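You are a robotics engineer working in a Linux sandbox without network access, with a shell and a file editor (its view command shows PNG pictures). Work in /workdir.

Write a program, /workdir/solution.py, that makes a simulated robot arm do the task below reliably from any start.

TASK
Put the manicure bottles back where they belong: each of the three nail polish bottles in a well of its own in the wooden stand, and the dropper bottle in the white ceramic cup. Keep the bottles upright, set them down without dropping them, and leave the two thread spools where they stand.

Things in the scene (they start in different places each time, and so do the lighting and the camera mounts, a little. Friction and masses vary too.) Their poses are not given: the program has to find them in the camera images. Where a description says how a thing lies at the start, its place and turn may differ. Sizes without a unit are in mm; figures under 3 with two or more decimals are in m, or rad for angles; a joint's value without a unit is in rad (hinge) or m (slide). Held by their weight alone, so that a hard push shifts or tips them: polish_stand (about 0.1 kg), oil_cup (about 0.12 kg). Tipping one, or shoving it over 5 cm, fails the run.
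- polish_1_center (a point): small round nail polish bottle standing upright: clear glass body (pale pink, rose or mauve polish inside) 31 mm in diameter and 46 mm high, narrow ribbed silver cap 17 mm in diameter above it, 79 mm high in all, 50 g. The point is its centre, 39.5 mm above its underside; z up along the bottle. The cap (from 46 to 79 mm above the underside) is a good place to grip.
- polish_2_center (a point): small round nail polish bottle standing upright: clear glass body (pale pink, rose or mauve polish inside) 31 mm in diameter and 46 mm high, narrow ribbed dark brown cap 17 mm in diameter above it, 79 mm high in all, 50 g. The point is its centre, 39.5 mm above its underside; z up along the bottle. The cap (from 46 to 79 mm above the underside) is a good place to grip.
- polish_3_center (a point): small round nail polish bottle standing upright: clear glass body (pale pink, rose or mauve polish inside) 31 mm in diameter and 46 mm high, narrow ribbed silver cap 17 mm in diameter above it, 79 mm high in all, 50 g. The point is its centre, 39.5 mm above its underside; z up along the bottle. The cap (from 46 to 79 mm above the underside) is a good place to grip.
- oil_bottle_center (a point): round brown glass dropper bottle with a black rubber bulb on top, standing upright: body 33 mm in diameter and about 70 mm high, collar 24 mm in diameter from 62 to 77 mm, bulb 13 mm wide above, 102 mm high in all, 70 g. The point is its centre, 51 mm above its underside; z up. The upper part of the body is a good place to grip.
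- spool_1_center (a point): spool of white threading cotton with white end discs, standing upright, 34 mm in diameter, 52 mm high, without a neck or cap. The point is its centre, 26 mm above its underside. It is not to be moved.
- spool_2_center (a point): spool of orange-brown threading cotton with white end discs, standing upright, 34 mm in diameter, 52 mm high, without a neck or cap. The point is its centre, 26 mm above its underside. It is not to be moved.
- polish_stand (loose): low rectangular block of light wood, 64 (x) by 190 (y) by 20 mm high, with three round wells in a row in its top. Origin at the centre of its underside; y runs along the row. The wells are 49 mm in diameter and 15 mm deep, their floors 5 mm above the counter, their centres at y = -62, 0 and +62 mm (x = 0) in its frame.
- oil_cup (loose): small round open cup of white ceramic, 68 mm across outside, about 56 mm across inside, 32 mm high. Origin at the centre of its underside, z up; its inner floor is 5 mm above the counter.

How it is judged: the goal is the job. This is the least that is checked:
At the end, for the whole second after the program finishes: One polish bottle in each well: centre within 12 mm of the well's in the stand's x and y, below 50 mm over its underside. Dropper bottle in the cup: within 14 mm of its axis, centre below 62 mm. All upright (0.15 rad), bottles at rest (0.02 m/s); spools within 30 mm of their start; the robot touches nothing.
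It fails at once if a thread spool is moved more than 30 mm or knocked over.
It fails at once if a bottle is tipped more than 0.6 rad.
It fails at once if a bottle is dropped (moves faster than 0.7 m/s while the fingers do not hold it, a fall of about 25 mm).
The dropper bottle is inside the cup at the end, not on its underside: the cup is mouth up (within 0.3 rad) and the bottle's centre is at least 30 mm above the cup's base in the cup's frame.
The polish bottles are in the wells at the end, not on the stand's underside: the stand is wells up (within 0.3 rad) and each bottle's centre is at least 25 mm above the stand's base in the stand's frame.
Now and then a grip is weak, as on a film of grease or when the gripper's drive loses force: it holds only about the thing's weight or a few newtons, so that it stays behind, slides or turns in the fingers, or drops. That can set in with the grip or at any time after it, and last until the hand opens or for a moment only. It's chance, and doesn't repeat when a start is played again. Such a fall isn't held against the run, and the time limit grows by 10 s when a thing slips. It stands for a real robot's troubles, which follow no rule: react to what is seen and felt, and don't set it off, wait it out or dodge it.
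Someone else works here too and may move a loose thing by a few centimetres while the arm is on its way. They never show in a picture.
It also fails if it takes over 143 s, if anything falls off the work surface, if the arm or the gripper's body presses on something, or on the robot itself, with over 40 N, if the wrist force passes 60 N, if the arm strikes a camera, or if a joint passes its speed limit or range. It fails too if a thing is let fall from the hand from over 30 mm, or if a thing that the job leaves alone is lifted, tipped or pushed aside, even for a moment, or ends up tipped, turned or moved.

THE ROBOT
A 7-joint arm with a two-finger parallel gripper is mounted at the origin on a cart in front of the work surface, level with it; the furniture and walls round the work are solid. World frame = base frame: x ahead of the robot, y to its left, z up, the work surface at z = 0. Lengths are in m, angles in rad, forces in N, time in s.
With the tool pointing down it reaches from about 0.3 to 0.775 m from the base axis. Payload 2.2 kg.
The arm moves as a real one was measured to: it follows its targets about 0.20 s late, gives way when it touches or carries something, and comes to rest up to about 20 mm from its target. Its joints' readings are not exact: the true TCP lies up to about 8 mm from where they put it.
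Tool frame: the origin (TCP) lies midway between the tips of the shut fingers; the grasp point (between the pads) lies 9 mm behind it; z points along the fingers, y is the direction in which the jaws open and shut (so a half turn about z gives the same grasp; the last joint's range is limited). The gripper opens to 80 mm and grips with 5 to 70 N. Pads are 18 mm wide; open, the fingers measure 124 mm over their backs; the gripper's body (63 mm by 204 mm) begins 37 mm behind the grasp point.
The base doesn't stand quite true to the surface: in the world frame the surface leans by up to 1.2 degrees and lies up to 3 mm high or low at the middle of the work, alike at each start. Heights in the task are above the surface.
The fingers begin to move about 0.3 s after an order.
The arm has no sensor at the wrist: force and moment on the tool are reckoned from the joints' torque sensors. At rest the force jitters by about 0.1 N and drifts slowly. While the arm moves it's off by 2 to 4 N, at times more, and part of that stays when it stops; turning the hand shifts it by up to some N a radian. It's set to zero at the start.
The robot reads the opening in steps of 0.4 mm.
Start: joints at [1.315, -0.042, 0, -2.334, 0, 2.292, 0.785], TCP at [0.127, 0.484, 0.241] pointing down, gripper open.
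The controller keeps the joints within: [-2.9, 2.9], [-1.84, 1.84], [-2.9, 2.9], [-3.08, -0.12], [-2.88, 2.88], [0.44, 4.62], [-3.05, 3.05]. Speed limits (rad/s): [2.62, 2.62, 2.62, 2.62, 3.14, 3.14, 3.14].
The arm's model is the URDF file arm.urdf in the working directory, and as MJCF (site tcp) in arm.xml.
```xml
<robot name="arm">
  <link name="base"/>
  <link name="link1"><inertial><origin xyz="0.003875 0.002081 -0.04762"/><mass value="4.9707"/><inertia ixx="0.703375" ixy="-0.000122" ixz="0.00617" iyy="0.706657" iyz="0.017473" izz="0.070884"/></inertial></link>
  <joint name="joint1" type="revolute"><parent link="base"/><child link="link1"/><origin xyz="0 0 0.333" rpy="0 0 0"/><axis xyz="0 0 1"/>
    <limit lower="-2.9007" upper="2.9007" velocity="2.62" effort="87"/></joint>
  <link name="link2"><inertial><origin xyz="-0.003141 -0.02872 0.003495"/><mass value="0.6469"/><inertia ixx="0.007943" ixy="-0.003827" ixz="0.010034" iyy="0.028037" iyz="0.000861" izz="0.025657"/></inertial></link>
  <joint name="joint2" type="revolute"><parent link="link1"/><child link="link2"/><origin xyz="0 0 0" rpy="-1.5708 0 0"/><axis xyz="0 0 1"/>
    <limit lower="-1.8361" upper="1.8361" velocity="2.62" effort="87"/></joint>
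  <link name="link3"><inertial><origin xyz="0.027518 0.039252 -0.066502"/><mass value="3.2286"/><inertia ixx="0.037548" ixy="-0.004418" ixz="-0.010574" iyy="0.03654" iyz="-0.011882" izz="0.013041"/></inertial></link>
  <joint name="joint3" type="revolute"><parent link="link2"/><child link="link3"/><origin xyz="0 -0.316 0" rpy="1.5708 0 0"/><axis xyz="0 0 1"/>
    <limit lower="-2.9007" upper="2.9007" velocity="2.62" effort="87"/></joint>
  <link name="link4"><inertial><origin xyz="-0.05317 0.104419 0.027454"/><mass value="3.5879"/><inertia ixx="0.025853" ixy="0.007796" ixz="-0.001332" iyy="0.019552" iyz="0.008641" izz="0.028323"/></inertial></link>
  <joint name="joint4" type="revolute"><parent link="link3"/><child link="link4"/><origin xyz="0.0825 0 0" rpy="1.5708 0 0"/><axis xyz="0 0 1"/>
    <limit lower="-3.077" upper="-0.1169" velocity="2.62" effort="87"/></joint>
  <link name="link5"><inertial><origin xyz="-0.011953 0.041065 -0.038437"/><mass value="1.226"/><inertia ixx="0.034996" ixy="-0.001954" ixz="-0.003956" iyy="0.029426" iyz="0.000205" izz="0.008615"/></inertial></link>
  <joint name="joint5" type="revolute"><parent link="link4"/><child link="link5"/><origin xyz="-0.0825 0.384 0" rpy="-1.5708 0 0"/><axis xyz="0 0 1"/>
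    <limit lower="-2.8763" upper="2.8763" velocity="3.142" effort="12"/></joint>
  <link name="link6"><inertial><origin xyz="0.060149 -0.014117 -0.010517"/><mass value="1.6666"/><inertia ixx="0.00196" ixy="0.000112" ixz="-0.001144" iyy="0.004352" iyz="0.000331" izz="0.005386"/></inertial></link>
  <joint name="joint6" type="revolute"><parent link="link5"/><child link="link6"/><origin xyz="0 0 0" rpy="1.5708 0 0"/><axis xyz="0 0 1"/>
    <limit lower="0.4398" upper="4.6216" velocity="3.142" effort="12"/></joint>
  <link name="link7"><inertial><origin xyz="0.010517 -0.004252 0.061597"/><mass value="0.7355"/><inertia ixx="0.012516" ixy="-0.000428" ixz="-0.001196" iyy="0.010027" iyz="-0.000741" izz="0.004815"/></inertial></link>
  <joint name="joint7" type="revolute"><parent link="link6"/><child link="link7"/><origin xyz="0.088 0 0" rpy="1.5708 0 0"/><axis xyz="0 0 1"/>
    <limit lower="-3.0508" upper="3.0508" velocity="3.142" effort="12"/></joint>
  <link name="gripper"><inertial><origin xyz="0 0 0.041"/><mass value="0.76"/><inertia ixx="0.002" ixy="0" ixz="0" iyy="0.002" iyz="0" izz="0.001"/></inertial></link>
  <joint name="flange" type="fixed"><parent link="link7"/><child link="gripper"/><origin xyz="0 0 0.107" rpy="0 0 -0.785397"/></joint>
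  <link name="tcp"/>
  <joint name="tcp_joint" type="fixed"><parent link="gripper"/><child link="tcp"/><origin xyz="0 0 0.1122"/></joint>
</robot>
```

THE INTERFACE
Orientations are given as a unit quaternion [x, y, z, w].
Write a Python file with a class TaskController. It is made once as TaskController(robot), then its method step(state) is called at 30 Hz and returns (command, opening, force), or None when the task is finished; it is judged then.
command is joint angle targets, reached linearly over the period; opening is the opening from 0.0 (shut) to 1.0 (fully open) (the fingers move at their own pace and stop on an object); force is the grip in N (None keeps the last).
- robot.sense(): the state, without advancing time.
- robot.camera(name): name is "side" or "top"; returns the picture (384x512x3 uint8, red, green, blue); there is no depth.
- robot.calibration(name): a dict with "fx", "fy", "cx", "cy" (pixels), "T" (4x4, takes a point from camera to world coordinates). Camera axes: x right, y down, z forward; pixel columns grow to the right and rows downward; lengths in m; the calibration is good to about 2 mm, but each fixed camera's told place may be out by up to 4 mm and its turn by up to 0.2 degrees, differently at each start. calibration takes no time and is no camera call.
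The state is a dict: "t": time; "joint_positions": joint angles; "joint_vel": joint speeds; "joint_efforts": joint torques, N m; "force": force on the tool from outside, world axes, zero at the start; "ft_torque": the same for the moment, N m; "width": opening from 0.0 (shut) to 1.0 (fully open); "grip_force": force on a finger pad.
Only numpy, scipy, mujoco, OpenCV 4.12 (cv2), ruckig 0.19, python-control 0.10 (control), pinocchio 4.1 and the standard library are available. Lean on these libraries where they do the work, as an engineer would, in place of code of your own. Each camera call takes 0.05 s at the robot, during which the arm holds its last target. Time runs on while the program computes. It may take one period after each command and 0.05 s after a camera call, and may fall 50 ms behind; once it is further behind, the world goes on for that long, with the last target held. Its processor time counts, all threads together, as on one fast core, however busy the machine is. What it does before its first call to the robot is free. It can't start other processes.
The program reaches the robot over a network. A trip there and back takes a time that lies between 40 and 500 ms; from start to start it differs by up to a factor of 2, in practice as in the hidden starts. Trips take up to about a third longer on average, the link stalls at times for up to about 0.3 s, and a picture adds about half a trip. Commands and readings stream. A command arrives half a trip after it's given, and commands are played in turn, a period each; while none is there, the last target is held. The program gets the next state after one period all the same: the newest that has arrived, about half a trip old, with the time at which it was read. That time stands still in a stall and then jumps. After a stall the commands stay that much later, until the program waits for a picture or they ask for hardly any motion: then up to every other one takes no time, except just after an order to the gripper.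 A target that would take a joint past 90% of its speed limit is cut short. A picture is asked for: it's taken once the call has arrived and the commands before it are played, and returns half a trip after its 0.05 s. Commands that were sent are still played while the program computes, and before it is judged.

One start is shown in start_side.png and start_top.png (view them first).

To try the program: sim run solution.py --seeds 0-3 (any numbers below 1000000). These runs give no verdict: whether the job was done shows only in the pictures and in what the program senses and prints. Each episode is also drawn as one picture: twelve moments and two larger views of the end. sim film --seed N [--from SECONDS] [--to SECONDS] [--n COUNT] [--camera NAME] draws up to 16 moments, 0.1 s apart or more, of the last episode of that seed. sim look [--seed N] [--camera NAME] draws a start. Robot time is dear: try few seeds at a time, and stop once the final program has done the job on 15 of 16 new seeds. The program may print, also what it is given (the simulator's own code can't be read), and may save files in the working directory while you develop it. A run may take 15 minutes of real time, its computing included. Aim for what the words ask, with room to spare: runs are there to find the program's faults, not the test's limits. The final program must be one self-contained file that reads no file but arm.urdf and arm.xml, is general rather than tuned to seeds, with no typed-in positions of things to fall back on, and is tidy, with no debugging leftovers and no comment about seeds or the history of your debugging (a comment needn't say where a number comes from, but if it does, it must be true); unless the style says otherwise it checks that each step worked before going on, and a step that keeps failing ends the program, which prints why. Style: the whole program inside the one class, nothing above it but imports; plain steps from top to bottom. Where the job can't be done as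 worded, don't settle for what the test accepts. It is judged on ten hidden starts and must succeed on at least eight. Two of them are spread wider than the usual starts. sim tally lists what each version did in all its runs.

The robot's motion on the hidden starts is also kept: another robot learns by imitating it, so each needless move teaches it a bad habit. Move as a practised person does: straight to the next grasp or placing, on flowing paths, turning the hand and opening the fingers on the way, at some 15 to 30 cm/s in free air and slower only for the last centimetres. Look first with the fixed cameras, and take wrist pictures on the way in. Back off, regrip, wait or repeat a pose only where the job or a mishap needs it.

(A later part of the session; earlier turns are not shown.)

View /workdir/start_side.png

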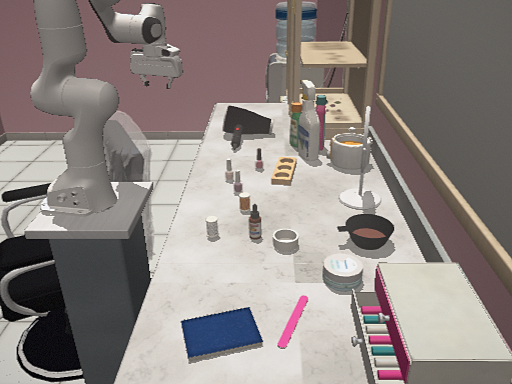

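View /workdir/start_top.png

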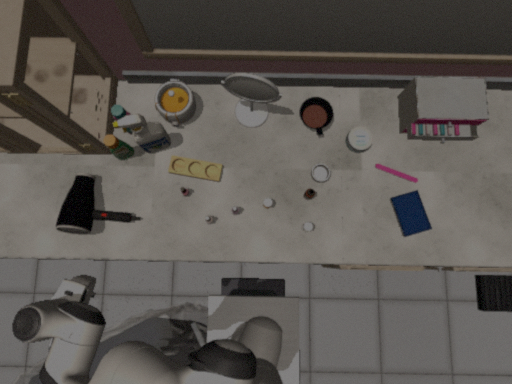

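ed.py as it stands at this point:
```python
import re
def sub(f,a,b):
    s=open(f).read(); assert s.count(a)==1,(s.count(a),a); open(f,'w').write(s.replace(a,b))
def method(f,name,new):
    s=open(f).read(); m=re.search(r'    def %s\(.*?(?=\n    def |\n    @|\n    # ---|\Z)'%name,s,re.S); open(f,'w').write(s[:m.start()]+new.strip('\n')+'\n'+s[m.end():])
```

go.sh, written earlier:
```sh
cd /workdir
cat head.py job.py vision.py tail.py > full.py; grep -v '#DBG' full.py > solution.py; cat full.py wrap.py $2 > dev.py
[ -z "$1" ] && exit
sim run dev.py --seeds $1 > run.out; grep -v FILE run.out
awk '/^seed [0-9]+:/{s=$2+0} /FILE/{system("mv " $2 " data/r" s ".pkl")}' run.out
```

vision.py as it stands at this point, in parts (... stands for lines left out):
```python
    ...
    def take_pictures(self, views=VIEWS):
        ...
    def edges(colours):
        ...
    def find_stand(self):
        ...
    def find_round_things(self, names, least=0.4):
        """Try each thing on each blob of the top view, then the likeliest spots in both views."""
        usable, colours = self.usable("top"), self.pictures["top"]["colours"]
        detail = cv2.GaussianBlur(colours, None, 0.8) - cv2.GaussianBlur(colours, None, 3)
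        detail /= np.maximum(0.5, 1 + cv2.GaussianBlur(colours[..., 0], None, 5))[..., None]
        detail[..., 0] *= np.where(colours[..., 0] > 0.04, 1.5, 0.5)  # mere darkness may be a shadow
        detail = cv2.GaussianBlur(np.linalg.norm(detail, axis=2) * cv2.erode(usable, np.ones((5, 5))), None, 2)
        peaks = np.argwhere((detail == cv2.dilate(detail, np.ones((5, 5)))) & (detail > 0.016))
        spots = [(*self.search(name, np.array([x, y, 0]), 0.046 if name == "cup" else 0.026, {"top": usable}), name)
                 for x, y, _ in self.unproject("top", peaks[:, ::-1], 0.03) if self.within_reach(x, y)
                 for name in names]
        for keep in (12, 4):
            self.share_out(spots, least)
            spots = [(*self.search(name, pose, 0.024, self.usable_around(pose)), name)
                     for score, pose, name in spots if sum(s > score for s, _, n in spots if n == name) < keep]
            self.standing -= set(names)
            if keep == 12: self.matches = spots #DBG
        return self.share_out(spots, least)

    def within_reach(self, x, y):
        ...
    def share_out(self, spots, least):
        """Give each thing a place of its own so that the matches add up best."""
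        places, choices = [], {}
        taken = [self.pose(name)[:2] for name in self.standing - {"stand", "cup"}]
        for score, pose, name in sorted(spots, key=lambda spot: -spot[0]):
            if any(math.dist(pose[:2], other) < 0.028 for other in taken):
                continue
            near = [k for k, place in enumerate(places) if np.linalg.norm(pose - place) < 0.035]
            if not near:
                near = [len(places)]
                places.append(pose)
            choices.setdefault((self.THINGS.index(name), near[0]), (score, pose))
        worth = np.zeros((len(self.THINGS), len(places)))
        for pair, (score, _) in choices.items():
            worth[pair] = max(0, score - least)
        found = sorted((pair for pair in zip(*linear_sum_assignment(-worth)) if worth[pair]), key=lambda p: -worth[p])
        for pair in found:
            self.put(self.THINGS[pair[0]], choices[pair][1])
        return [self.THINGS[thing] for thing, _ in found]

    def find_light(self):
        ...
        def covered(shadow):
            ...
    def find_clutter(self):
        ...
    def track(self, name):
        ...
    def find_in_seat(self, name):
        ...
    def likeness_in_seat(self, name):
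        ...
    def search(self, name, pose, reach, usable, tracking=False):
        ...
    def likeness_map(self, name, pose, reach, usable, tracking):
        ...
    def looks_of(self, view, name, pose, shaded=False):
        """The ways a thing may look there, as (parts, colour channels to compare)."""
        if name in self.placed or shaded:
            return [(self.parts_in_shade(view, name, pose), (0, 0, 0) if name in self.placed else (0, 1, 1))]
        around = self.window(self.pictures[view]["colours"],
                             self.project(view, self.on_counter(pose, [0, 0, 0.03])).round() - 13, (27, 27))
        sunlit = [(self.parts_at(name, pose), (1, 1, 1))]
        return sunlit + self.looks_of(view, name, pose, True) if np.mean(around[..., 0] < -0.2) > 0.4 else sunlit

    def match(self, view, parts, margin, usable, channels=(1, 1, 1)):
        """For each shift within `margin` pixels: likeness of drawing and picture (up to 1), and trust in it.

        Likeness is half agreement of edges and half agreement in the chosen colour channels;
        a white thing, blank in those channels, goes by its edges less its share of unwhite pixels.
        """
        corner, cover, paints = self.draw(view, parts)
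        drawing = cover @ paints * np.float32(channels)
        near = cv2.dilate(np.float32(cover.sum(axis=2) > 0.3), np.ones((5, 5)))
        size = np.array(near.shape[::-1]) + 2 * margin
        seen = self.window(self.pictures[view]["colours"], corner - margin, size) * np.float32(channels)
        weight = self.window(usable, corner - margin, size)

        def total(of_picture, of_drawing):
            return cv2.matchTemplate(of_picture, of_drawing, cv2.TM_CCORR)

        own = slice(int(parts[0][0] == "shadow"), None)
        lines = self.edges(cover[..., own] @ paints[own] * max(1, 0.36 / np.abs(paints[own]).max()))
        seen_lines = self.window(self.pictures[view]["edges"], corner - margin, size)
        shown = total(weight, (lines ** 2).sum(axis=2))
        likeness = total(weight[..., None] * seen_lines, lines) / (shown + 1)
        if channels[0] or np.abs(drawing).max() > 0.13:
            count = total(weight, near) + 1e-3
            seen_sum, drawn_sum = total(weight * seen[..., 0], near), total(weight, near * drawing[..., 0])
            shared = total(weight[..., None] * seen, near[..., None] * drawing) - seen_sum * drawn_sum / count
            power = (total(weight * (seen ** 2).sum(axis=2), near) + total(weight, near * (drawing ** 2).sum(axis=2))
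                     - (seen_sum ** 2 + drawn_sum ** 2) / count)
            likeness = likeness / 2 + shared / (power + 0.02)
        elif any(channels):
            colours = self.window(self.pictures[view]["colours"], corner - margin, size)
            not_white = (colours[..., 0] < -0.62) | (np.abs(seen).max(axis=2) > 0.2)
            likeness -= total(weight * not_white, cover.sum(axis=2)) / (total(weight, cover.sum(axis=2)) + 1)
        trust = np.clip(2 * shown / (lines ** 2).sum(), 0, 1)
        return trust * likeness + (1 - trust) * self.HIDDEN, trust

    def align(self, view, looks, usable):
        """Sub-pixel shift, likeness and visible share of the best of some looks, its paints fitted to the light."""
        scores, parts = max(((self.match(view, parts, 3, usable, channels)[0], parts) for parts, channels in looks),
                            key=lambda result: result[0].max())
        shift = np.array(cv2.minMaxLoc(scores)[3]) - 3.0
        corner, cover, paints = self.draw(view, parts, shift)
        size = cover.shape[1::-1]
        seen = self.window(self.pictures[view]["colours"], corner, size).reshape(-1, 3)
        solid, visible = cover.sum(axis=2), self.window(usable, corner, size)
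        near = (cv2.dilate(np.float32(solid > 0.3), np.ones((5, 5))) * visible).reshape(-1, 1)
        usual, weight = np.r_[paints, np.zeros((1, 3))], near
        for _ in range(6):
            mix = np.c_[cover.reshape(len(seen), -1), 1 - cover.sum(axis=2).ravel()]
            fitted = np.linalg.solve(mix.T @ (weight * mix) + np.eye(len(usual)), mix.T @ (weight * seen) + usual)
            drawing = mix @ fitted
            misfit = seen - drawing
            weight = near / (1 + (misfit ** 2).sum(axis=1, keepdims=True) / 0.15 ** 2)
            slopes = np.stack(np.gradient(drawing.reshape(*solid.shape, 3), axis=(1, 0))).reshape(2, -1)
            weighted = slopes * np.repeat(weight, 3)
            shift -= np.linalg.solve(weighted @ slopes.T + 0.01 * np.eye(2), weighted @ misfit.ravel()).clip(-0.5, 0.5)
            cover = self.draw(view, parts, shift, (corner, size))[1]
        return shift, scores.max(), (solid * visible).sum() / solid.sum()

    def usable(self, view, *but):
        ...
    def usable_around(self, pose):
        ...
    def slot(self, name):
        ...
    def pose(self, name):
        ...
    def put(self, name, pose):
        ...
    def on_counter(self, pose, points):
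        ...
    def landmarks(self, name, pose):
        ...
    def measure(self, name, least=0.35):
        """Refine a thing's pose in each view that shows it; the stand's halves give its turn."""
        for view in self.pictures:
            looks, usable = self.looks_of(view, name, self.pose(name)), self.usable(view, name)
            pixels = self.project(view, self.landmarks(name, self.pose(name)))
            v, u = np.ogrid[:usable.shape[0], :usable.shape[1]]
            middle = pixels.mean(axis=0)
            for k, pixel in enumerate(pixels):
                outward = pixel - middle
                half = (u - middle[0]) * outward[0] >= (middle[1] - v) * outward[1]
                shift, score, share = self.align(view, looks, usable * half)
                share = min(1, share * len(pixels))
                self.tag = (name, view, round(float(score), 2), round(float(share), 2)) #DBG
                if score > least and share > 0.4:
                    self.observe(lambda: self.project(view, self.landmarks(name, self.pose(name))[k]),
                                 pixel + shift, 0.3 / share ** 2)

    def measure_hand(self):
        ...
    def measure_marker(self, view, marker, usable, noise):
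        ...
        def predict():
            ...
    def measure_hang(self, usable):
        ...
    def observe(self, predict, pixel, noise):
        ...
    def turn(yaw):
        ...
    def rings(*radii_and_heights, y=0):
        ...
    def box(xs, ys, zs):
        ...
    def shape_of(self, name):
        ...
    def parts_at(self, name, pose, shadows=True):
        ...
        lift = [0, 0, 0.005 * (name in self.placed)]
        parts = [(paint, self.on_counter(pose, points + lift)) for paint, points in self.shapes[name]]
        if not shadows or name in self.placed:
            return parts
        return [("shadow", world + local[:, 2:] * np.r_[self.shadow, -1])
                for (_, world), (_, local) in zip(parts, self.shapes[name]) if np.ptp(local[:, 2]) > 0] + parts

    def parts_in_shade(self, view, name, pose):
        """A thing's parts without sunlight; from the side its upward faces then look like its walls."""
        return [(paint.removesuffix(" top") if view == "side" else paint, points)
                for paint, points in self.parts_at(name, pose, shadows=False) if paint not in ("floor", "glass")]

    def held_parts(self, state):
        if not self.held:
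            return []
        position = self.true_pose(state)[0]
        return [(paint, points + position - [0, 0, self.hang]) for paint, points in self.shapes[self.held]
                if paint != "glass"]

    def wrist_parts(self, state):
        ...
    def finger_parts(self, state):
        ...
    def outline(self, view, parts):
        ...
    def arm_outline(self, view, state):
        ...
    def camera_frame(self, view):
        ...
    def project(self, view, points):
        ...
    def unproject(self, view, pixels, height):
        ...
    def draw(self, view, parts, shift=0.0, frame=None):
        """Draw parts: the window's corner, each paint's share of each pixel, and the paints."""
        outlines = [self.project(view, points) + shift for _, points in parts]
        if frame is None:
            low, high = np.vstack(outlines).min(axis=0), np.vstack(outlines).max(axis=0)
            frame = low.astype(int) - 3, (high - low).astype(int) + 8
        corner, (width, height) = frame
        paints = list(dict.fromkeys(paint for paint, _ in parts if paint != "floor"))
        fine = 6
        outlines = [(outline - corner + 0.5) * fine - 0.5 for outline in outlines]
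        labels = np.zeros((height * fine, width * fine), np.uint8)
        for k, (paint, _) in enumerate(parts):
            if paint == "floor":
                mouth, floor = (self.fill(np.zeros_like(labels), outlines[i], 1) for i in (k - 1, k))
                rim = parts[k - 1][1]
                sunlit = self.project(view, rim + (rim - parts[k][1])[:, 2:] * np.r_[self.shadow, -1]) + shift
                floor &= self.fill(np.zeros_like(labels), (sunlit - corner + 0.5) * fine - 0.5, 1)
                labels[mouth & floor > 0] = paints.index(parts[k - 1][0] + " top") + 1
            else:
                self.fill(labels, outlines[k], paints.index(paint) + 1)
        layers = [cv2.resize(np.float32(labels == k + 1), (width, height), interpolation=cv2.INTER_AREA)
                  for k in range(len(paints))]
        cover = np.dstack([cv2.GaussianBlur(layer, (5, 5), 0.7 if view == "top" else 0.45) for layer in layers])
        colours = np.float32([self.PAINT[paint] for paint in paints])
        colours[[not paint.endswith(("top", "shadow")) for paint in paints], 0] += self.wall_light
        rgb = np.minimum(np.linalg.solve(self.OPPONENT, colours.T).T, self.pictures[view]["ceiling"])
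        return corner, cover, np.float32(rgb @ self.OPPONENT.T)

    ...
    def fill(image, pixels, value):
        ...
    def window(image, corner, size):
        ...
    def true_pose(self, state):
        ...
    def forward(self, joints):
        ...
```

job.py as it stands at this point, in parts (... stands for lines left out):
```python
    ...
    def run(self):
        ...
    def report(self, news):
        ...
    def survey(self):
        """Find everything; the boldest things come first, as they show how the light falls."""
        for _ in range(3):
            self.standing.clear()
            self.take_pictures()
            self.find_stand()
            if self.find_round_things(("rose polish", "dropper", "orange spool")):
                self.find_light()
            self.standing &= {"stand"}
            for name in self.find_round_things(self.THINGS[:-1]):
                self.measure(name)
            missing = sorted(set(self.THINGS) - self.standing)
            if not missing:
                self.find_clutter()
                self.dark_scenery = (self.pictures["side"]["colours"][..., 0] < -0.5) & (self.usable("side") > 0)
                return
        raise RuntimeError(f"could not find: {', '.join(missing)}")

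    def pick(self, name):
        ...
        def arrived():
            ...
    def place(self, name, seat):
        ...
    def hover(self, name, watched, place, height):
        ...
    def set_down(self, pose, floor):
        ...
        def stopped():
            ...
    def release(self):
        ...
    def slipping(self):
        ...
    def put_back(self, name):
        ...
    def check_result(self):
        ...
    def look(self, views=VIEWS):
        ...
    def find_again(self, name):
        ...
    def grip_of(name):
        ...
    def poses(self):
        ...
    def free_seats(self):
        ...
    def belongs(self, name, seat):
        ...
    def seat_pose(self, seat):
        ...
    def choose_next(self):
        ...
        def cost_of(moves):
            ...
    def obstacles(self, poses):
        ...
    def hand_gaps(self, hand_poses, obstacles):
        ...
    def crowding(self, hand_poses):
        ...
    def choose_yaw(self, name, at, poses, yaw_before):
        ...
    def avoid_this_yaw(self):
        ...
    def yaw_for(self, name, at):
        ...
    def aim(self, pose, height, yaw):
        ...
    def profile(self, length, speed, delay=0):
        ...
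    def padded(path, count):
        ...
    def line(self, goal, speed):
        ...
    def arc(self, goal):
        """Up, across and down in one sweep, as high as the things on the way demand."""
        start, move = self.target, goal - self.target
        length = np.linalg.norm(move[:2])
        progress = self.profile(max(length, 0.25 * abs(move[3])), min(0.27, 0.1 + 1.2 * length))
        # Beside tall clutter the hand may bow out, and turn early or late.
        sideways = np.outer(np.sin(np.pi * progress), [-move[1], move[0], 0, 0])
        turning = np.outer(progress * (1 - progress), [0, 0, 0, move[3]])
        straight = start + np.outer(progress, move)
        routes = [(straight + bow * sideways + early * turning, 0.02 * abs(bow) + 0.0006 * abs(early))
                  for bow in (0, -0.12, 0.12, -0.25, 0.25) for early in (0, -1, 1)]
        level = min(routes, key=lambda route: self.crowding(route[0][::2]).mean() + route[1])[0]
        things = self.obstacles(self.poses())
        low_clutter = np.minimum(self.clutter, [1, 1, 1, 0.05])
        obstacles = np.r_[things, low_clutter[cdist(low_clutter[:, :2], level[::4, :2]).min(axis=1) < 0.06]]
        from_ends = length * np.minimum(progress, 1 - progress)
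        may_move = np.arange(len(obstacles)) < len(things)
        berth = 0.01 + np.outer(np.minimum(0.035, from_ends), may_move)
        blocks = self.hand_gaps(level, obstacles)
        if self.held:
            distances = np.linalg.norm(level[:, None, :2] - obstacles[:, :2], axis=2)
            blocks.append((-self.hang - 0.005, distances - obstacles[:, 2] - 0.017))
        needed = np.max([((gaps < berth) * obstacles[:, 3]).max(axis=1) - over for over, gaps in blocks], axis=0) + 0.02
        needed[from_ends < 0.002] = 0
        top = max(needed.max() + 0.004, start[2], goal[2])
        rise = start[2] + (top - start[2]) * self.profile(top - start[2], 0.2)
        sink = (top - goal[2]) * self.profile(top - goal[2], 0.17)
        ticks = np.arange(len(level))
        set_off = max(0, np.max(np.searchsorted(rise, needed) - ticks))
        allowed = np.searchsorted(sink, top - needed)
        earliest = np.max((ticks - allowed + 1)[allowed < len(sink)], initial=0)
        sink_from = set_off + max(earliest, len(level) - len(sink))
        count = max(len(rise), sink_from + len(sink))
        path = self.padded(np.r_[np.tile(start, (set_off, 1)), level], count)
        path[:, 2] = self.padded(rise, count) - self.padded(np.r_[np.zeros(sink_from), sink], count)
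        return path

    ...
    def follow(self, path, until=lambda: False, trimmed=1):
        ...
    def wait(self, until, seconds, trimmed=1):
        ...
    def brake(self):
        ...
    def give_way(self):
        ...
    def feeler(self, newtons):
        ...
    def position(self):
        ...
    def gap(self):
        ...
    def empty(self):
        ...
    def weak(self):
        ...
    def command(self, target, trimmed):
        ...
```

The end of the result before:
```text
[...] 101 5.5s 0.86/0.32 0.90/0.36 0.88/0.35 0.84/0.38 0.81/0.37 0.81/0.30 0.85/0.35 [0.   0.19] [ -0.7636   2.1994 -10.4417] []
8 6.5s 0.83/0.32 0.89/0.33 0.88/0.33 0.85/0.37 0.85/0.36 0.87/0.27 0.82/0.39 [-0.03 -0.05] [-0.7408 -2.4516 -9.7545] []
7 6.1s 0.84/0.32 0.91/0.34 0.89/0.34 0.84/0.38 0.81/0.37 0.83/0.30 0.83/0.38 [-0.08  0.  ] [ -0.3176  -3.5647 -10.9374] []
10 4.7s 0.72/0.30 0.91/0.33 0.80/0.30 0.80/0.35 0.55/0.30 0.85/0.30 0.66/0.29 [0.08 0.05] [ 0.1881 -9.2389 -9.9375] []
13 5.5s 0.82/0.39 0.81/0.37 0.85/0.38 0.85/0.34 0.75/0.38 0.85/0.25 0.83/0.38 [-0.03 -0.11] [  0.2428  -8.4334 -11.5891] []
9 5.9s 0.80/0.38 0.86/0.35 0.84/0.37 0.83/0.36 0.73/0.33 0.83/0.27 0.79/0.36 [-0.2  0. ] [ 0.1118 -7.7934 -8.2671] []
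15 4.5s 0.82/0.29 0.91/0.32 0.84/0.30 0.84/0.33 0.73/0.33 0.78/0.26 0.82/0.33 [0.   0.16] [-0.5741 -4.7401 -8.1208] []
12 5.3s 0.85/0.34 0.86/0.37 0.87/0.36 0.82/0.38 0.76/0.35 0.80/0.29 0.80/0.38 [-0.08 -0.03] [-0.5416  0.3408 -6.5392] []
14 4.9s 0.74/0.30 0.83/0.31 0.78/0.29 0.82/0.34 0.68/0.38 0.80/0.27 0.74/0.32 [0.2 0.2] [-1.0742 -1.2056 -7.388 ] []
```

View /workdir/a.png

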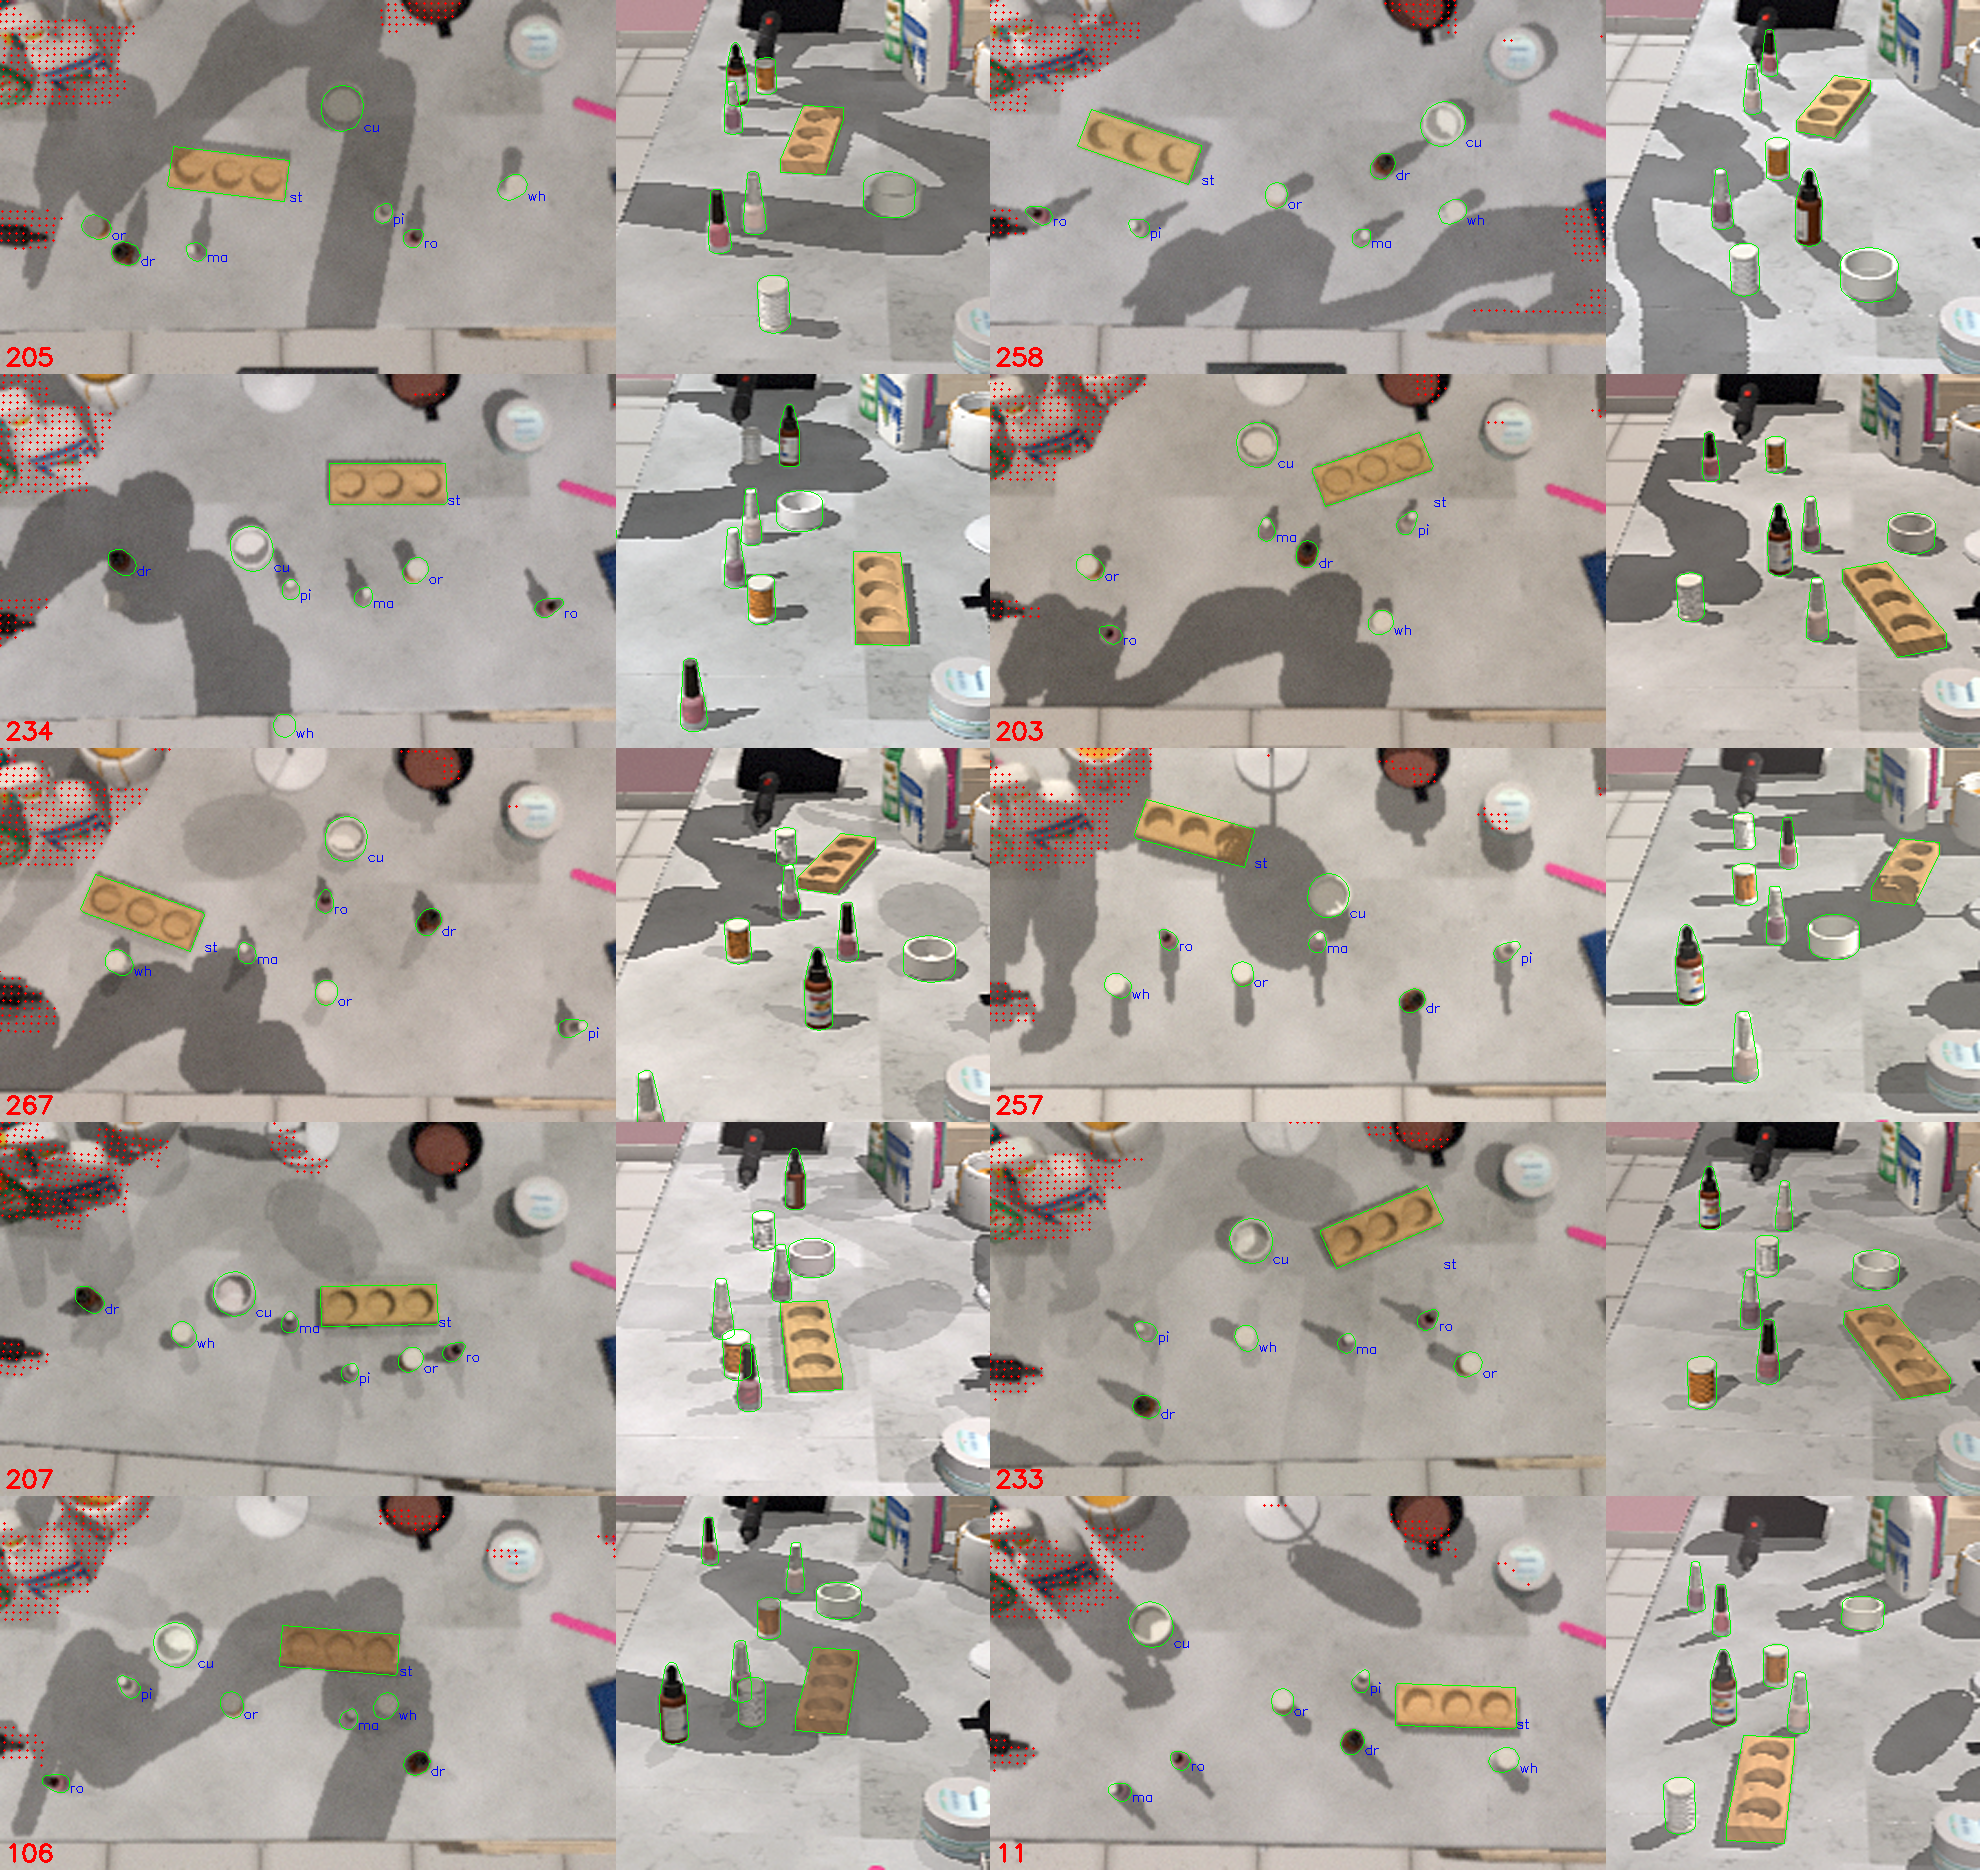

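```bash
cd /workdir; python - <<'E'
from ed import *
f='vision.py'
method(f,'parts_in_shade','''
    def parts_in_shade(self, view, name, pose):
        """A thing's parts without sunlight; from the side its upward faces then look like its walls."""
        parts = [part for part in self.parts_at(name, pose, shadows=False) if part[0] != "glass"]
        if view == "top":
            return parts
        return [(paint.removesuffix(" top"), points) for paint, points in parts if paint != "floor"]
''')
sub(f,'''                rim = parts[k - 1][1]
                sunlit = self.project(view, rim + (rim - parts[k][1])[:, 2:] * np.r_[self.shadow, -1]) + shift
                floor &= self''','''                if "shadow" in paints:
                    rim = parts[k - 1][1]
                    sunlit = self.project(view, rim + (rim - parts[k][1])[:, 2:] * np.r_[self.shadow, -1]) + shift
                    floor &= self''')
sub(f,'''        lines = self.edges(cover[..., own] @ paints[own] * max(1, 0.36 / np.abs(paints[own]).max()))''','''        contrast = 1 if channels[0] else max(1, 0.36 / np.abs(paints).max())
        lines = self.edges(cover[..., own] @ paints[own] * contrast)''')
sub(f,'''        scores, parts = max(((self.match(view, parts, 3, usable, channels)[0], parts) for parts, channels in looks),
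                            key=lambda result: result[0].max())
''','''        matches = [(self.match(view, parts, 3, usable, channels)[0], parts, channels[0]) for parts, channels in looks]
        scores, parts, _ = max(matches, key=lambda match: match[0].max() + 0.12 * match[2])  # sunlit looks fit finer
''')
sub(f,'''        peaks = np.argwhere((detail == cv2.dilate(detail, np.ones((5, 5)))) & (detail > 0.016))
''','''        edges = self.pictures["top"]["edges"]
        straight = (np.linalg.norm(cv2.GaussianBlur(edges, None, 4), axis=2)
                    > 0.75 * cv2.GaussianBlur(np.linalg.norm(edges, axis=2), None, 4))
        peaks = np.argwhere((detail == cv2.dilate(detail, np.ones((5, 5)))) & (detail > 0.016) & ~straight)
''')
sub(f,'if any(math.dist(pose[:2], other) < 0.028','if not self.within_reach(*pose[:2]) or any(math.dist(pose[:2], other) < 0.028')
sub(f,'pixel + shift, 0.3 / share ** 2)','pixel + shift, max(0.3, 2 * (0.85 - score)) / share ** 2)')
f='job.py'
sub(f,'missing = sorted(set(self.THINGS) - self.standing)','missing = sorted({*self.BOTTLES, "cup", "stand"} - self.standing)\n            if missing: print("missing", missing) #DBG')
sub(f,'''        needed[from_ends < 0.002] = 0
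''','''        needed = np.maximum(needed, (from_ends > 0.025) * (0.062 + self.hang))  # a spool may have gone unseen
        needed[from_ends < 0.002] = 0
''')
E
bash go.sh; OMP_NUM_THREADS=1 python tv2.py 205 258 234 203 267 257 218 233 106 11 207 101 0 1 2 3 4 5 6 7 8 9 10 12 13 14 15
```

View /workdir/a.png

```text
267 7.1s 0.76/0.33 0.81/0.33 0.77/0.33 0.78/0.27 0.59/0.32 0.82/0.30 0.77/0.38 [0.5  0.08] [ -1.011   -5.4101 -10.1945] []
234 7.5s 0.79/0.31 0.84/0.25 0.76/0.31 0.80/0.27 0.36/0.44 0.81/0.37 0.71/0.36 [0.78 0.25] [ -0.663   -2.1347 -10.5367] []
205 10.7s 0.75/0.30 0.80/0.30 0.76/0.30 0.75/0.31 0.73/0.44 0.72/0.29 0.53/0.35 [ 0.95 -0.2 ] [  0.113    8.4259 -10.0259] []
missing ['pink polish']
218 12.7s 0.74/0.38 0.83/0.26 0.81/0.24 0.81/0.32 0.76/0.50 0.81/0.38 0.81/0.58 [-0.25 -0.55] [  0.9181  -8.4722 -10.0287] []
203 6.2s 0.78/0.24 0.81/0.28 0.83/0.24 0.83/0.30 0.67/0.42 0.82/0.34 0.81/0.30 [ 0.5  -0.17] [-0.6067 -4.0134 -7.3017] []
257 9.4s 0.73/0.28 0.84/0.00 0.77/0.29 0.75/0.27 0.72/0.42 0.80/0.30 0.65/0.46 [-1.22 -0.03] [ -0.8967  -4.8174 -10.795 ] []
258 9.3s 0.75/0.36 0.73/0.36 0.71/0.35 0.78/0.32 0.60/0.32 0.78/0.26 0.69/0.50 [ 0.42 -0.7 ] [-0.2458 -1.4219 -9.7636] []
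233 8.1s 0.64/0.38 0.83/0.25 0.74/0.39 0.74/0.27 0.78/0.37 0.80/0.32 0.71/0.42 [0.42 0.78] [-1.4777 -3.0439 -8.0025] []
106 7.2s 0.76/0.28 0.78/0.32 0.81/0.32 0.79/0.30 0.55/0.40 0.78/0.26 0.56/0.37 [0. 0.] [ -0.5916  -0.2966 -14.99  ] []
0 4.7s 0.71/0.34 0.85/0.34 0.87/0.36 0.70/0.39 0.79/0.35 0.83/0.30 0.82/0.33 [ 0.   -0.16] [ 0.0393 -7.725  -7.3127] []
207 8.2s 0.75/0.34 0.85/0.34 0.77/0.33 0.70/0.30 0.76/0.40 0.82/0.37 0.79/0.42 [-0.13  0.5 ] [-0.2425 -2.7472 -7.595 ] []
2 6.1s 0.80/0.34 0.85/0.36 0.82/0.34 0.79/0.36 0.75/0.44 0.81/0.37 0.85/0.42 [-0.03 -0.47] [ 0.4306 -4.6696 -9.2346] []
11 7.7s 0.75/0.28 0.83/0.28 0.80/0.24 0.80/0.29 0.68/0.41 0.81/0.31 0.65/0.57 [-0.5 -0.5] [  0.0079  -9.0351 -11.0067] []
1 5.0s 0.74/0.32 0.87/0.33 0.78/0.28 0.78/0.32 0.72/0.38 0.84/0.32 0.79/0.36 [-0.11  0.16] [-1.0607 -3.8061 -8.765 ] []
101 5.3s 0.86/0.32 0.90/0.36 0.88/0.35 0.84/0.38 0.82/0.37 0.81/0.30 0.86/0.35 [0.   0.19] [ -0.7636   2.1994 -10.4417] []
3 4.9s 0.84/0.30 0.89/0.31 0.90/0.30 0.86/0.34 0.79/0.38 0.81/0.30 0.82/0.34 [-0.11 -0.03] [ -0.5063   0.5507 -12.7974] []
4 4.5s 0.80/0.34 0.90/0.38 0.88/0.37 0.85/0.41 0.83/0.36 0.88/0.28 0.82/0.36 [-0.03 -0.11] [-0.5632 -8.6677 -4.9456] []
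6 5.1s 0.83/0.32 0.89/0.36 0.88/0.35 0.84/0.35 0.79/0.35 0.87/0.27 0.83/0.36 [-0.11 -0.03] [ -0.1233  -1.433  -10.8077] []
10 4.6s 0.77/0.30 0.91/0.33 0.80/0.30 0.80/0.35 0.63/0.31 0.85/0.30 0.75/0.32 [0.08 0.05] [  0.1754  -8.8498 -10.8198] []
8 6.2s 0.83/0.32 0.89/0.33 0.88/0.33 0.85/0.37 0.86/0.37 0.87/0.27 0.83/0.39 [-0.03 -0.05] [-0.7433 -2.4785 -9.7536] []
5 5.7s 0.84/0.35 0.90/0.36 0.88/0.36 0.88/0.38 0.75/0.28 0.82/0.23 0.85/0.31 [-0.08 -0.08] [-0.2177  1.1056 -7.0148] []
7 6.0s 0.84/0.32 0.91/0.34 0.89/0.34 0.84/0.38 0.82/0.37 0.83/0.30 0.85/0.38 [-0.08  0.  ] [ -0.3188  -3.5637 -10.9466] []
12 4.9s 0.85/0.34 0.86/0.37 0.87/0.36 0.82/0.38 0.76/0.35 0.80/0.29 0.80/0.38 [-0.08 -0.03] [-0.5418  0.3427 -6.527 ] []
9 5.6s 0.81/0.38 0.86/0.35 0.84/0.37 0.83/0.36 0.77/0.38 0.83/0.27 0.83/0.40 [-0.2  0. ] [ 0.107  -7.7794 -8.244 ] []
13 4.6s 0.83/0.39 0.81/0.37 0.85/0.38 0.85/0.34 0.78/0.39 0.85/0.25 0.87/0.39 [-0.03 -0.11] [  0.2137  -8.2894 -11.4934] []
15 4.5s 0.83/0.29 0.91/0.32 0.84/0.30 0.84/0.33 0.78/0.33 0.78/0.29 0.86/0.34 [0.   0.16] [-0.5752 -4.8836 -7.9024] []
14 4.1s 0.75/0.30 0.83/0.31 0.78/0.29 0.82/0.34 0.71/0.38 0.80/0.27 0.78/0.32 [0.2 0.2] [-1.0768 -1.2047 -7.4103] []
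```

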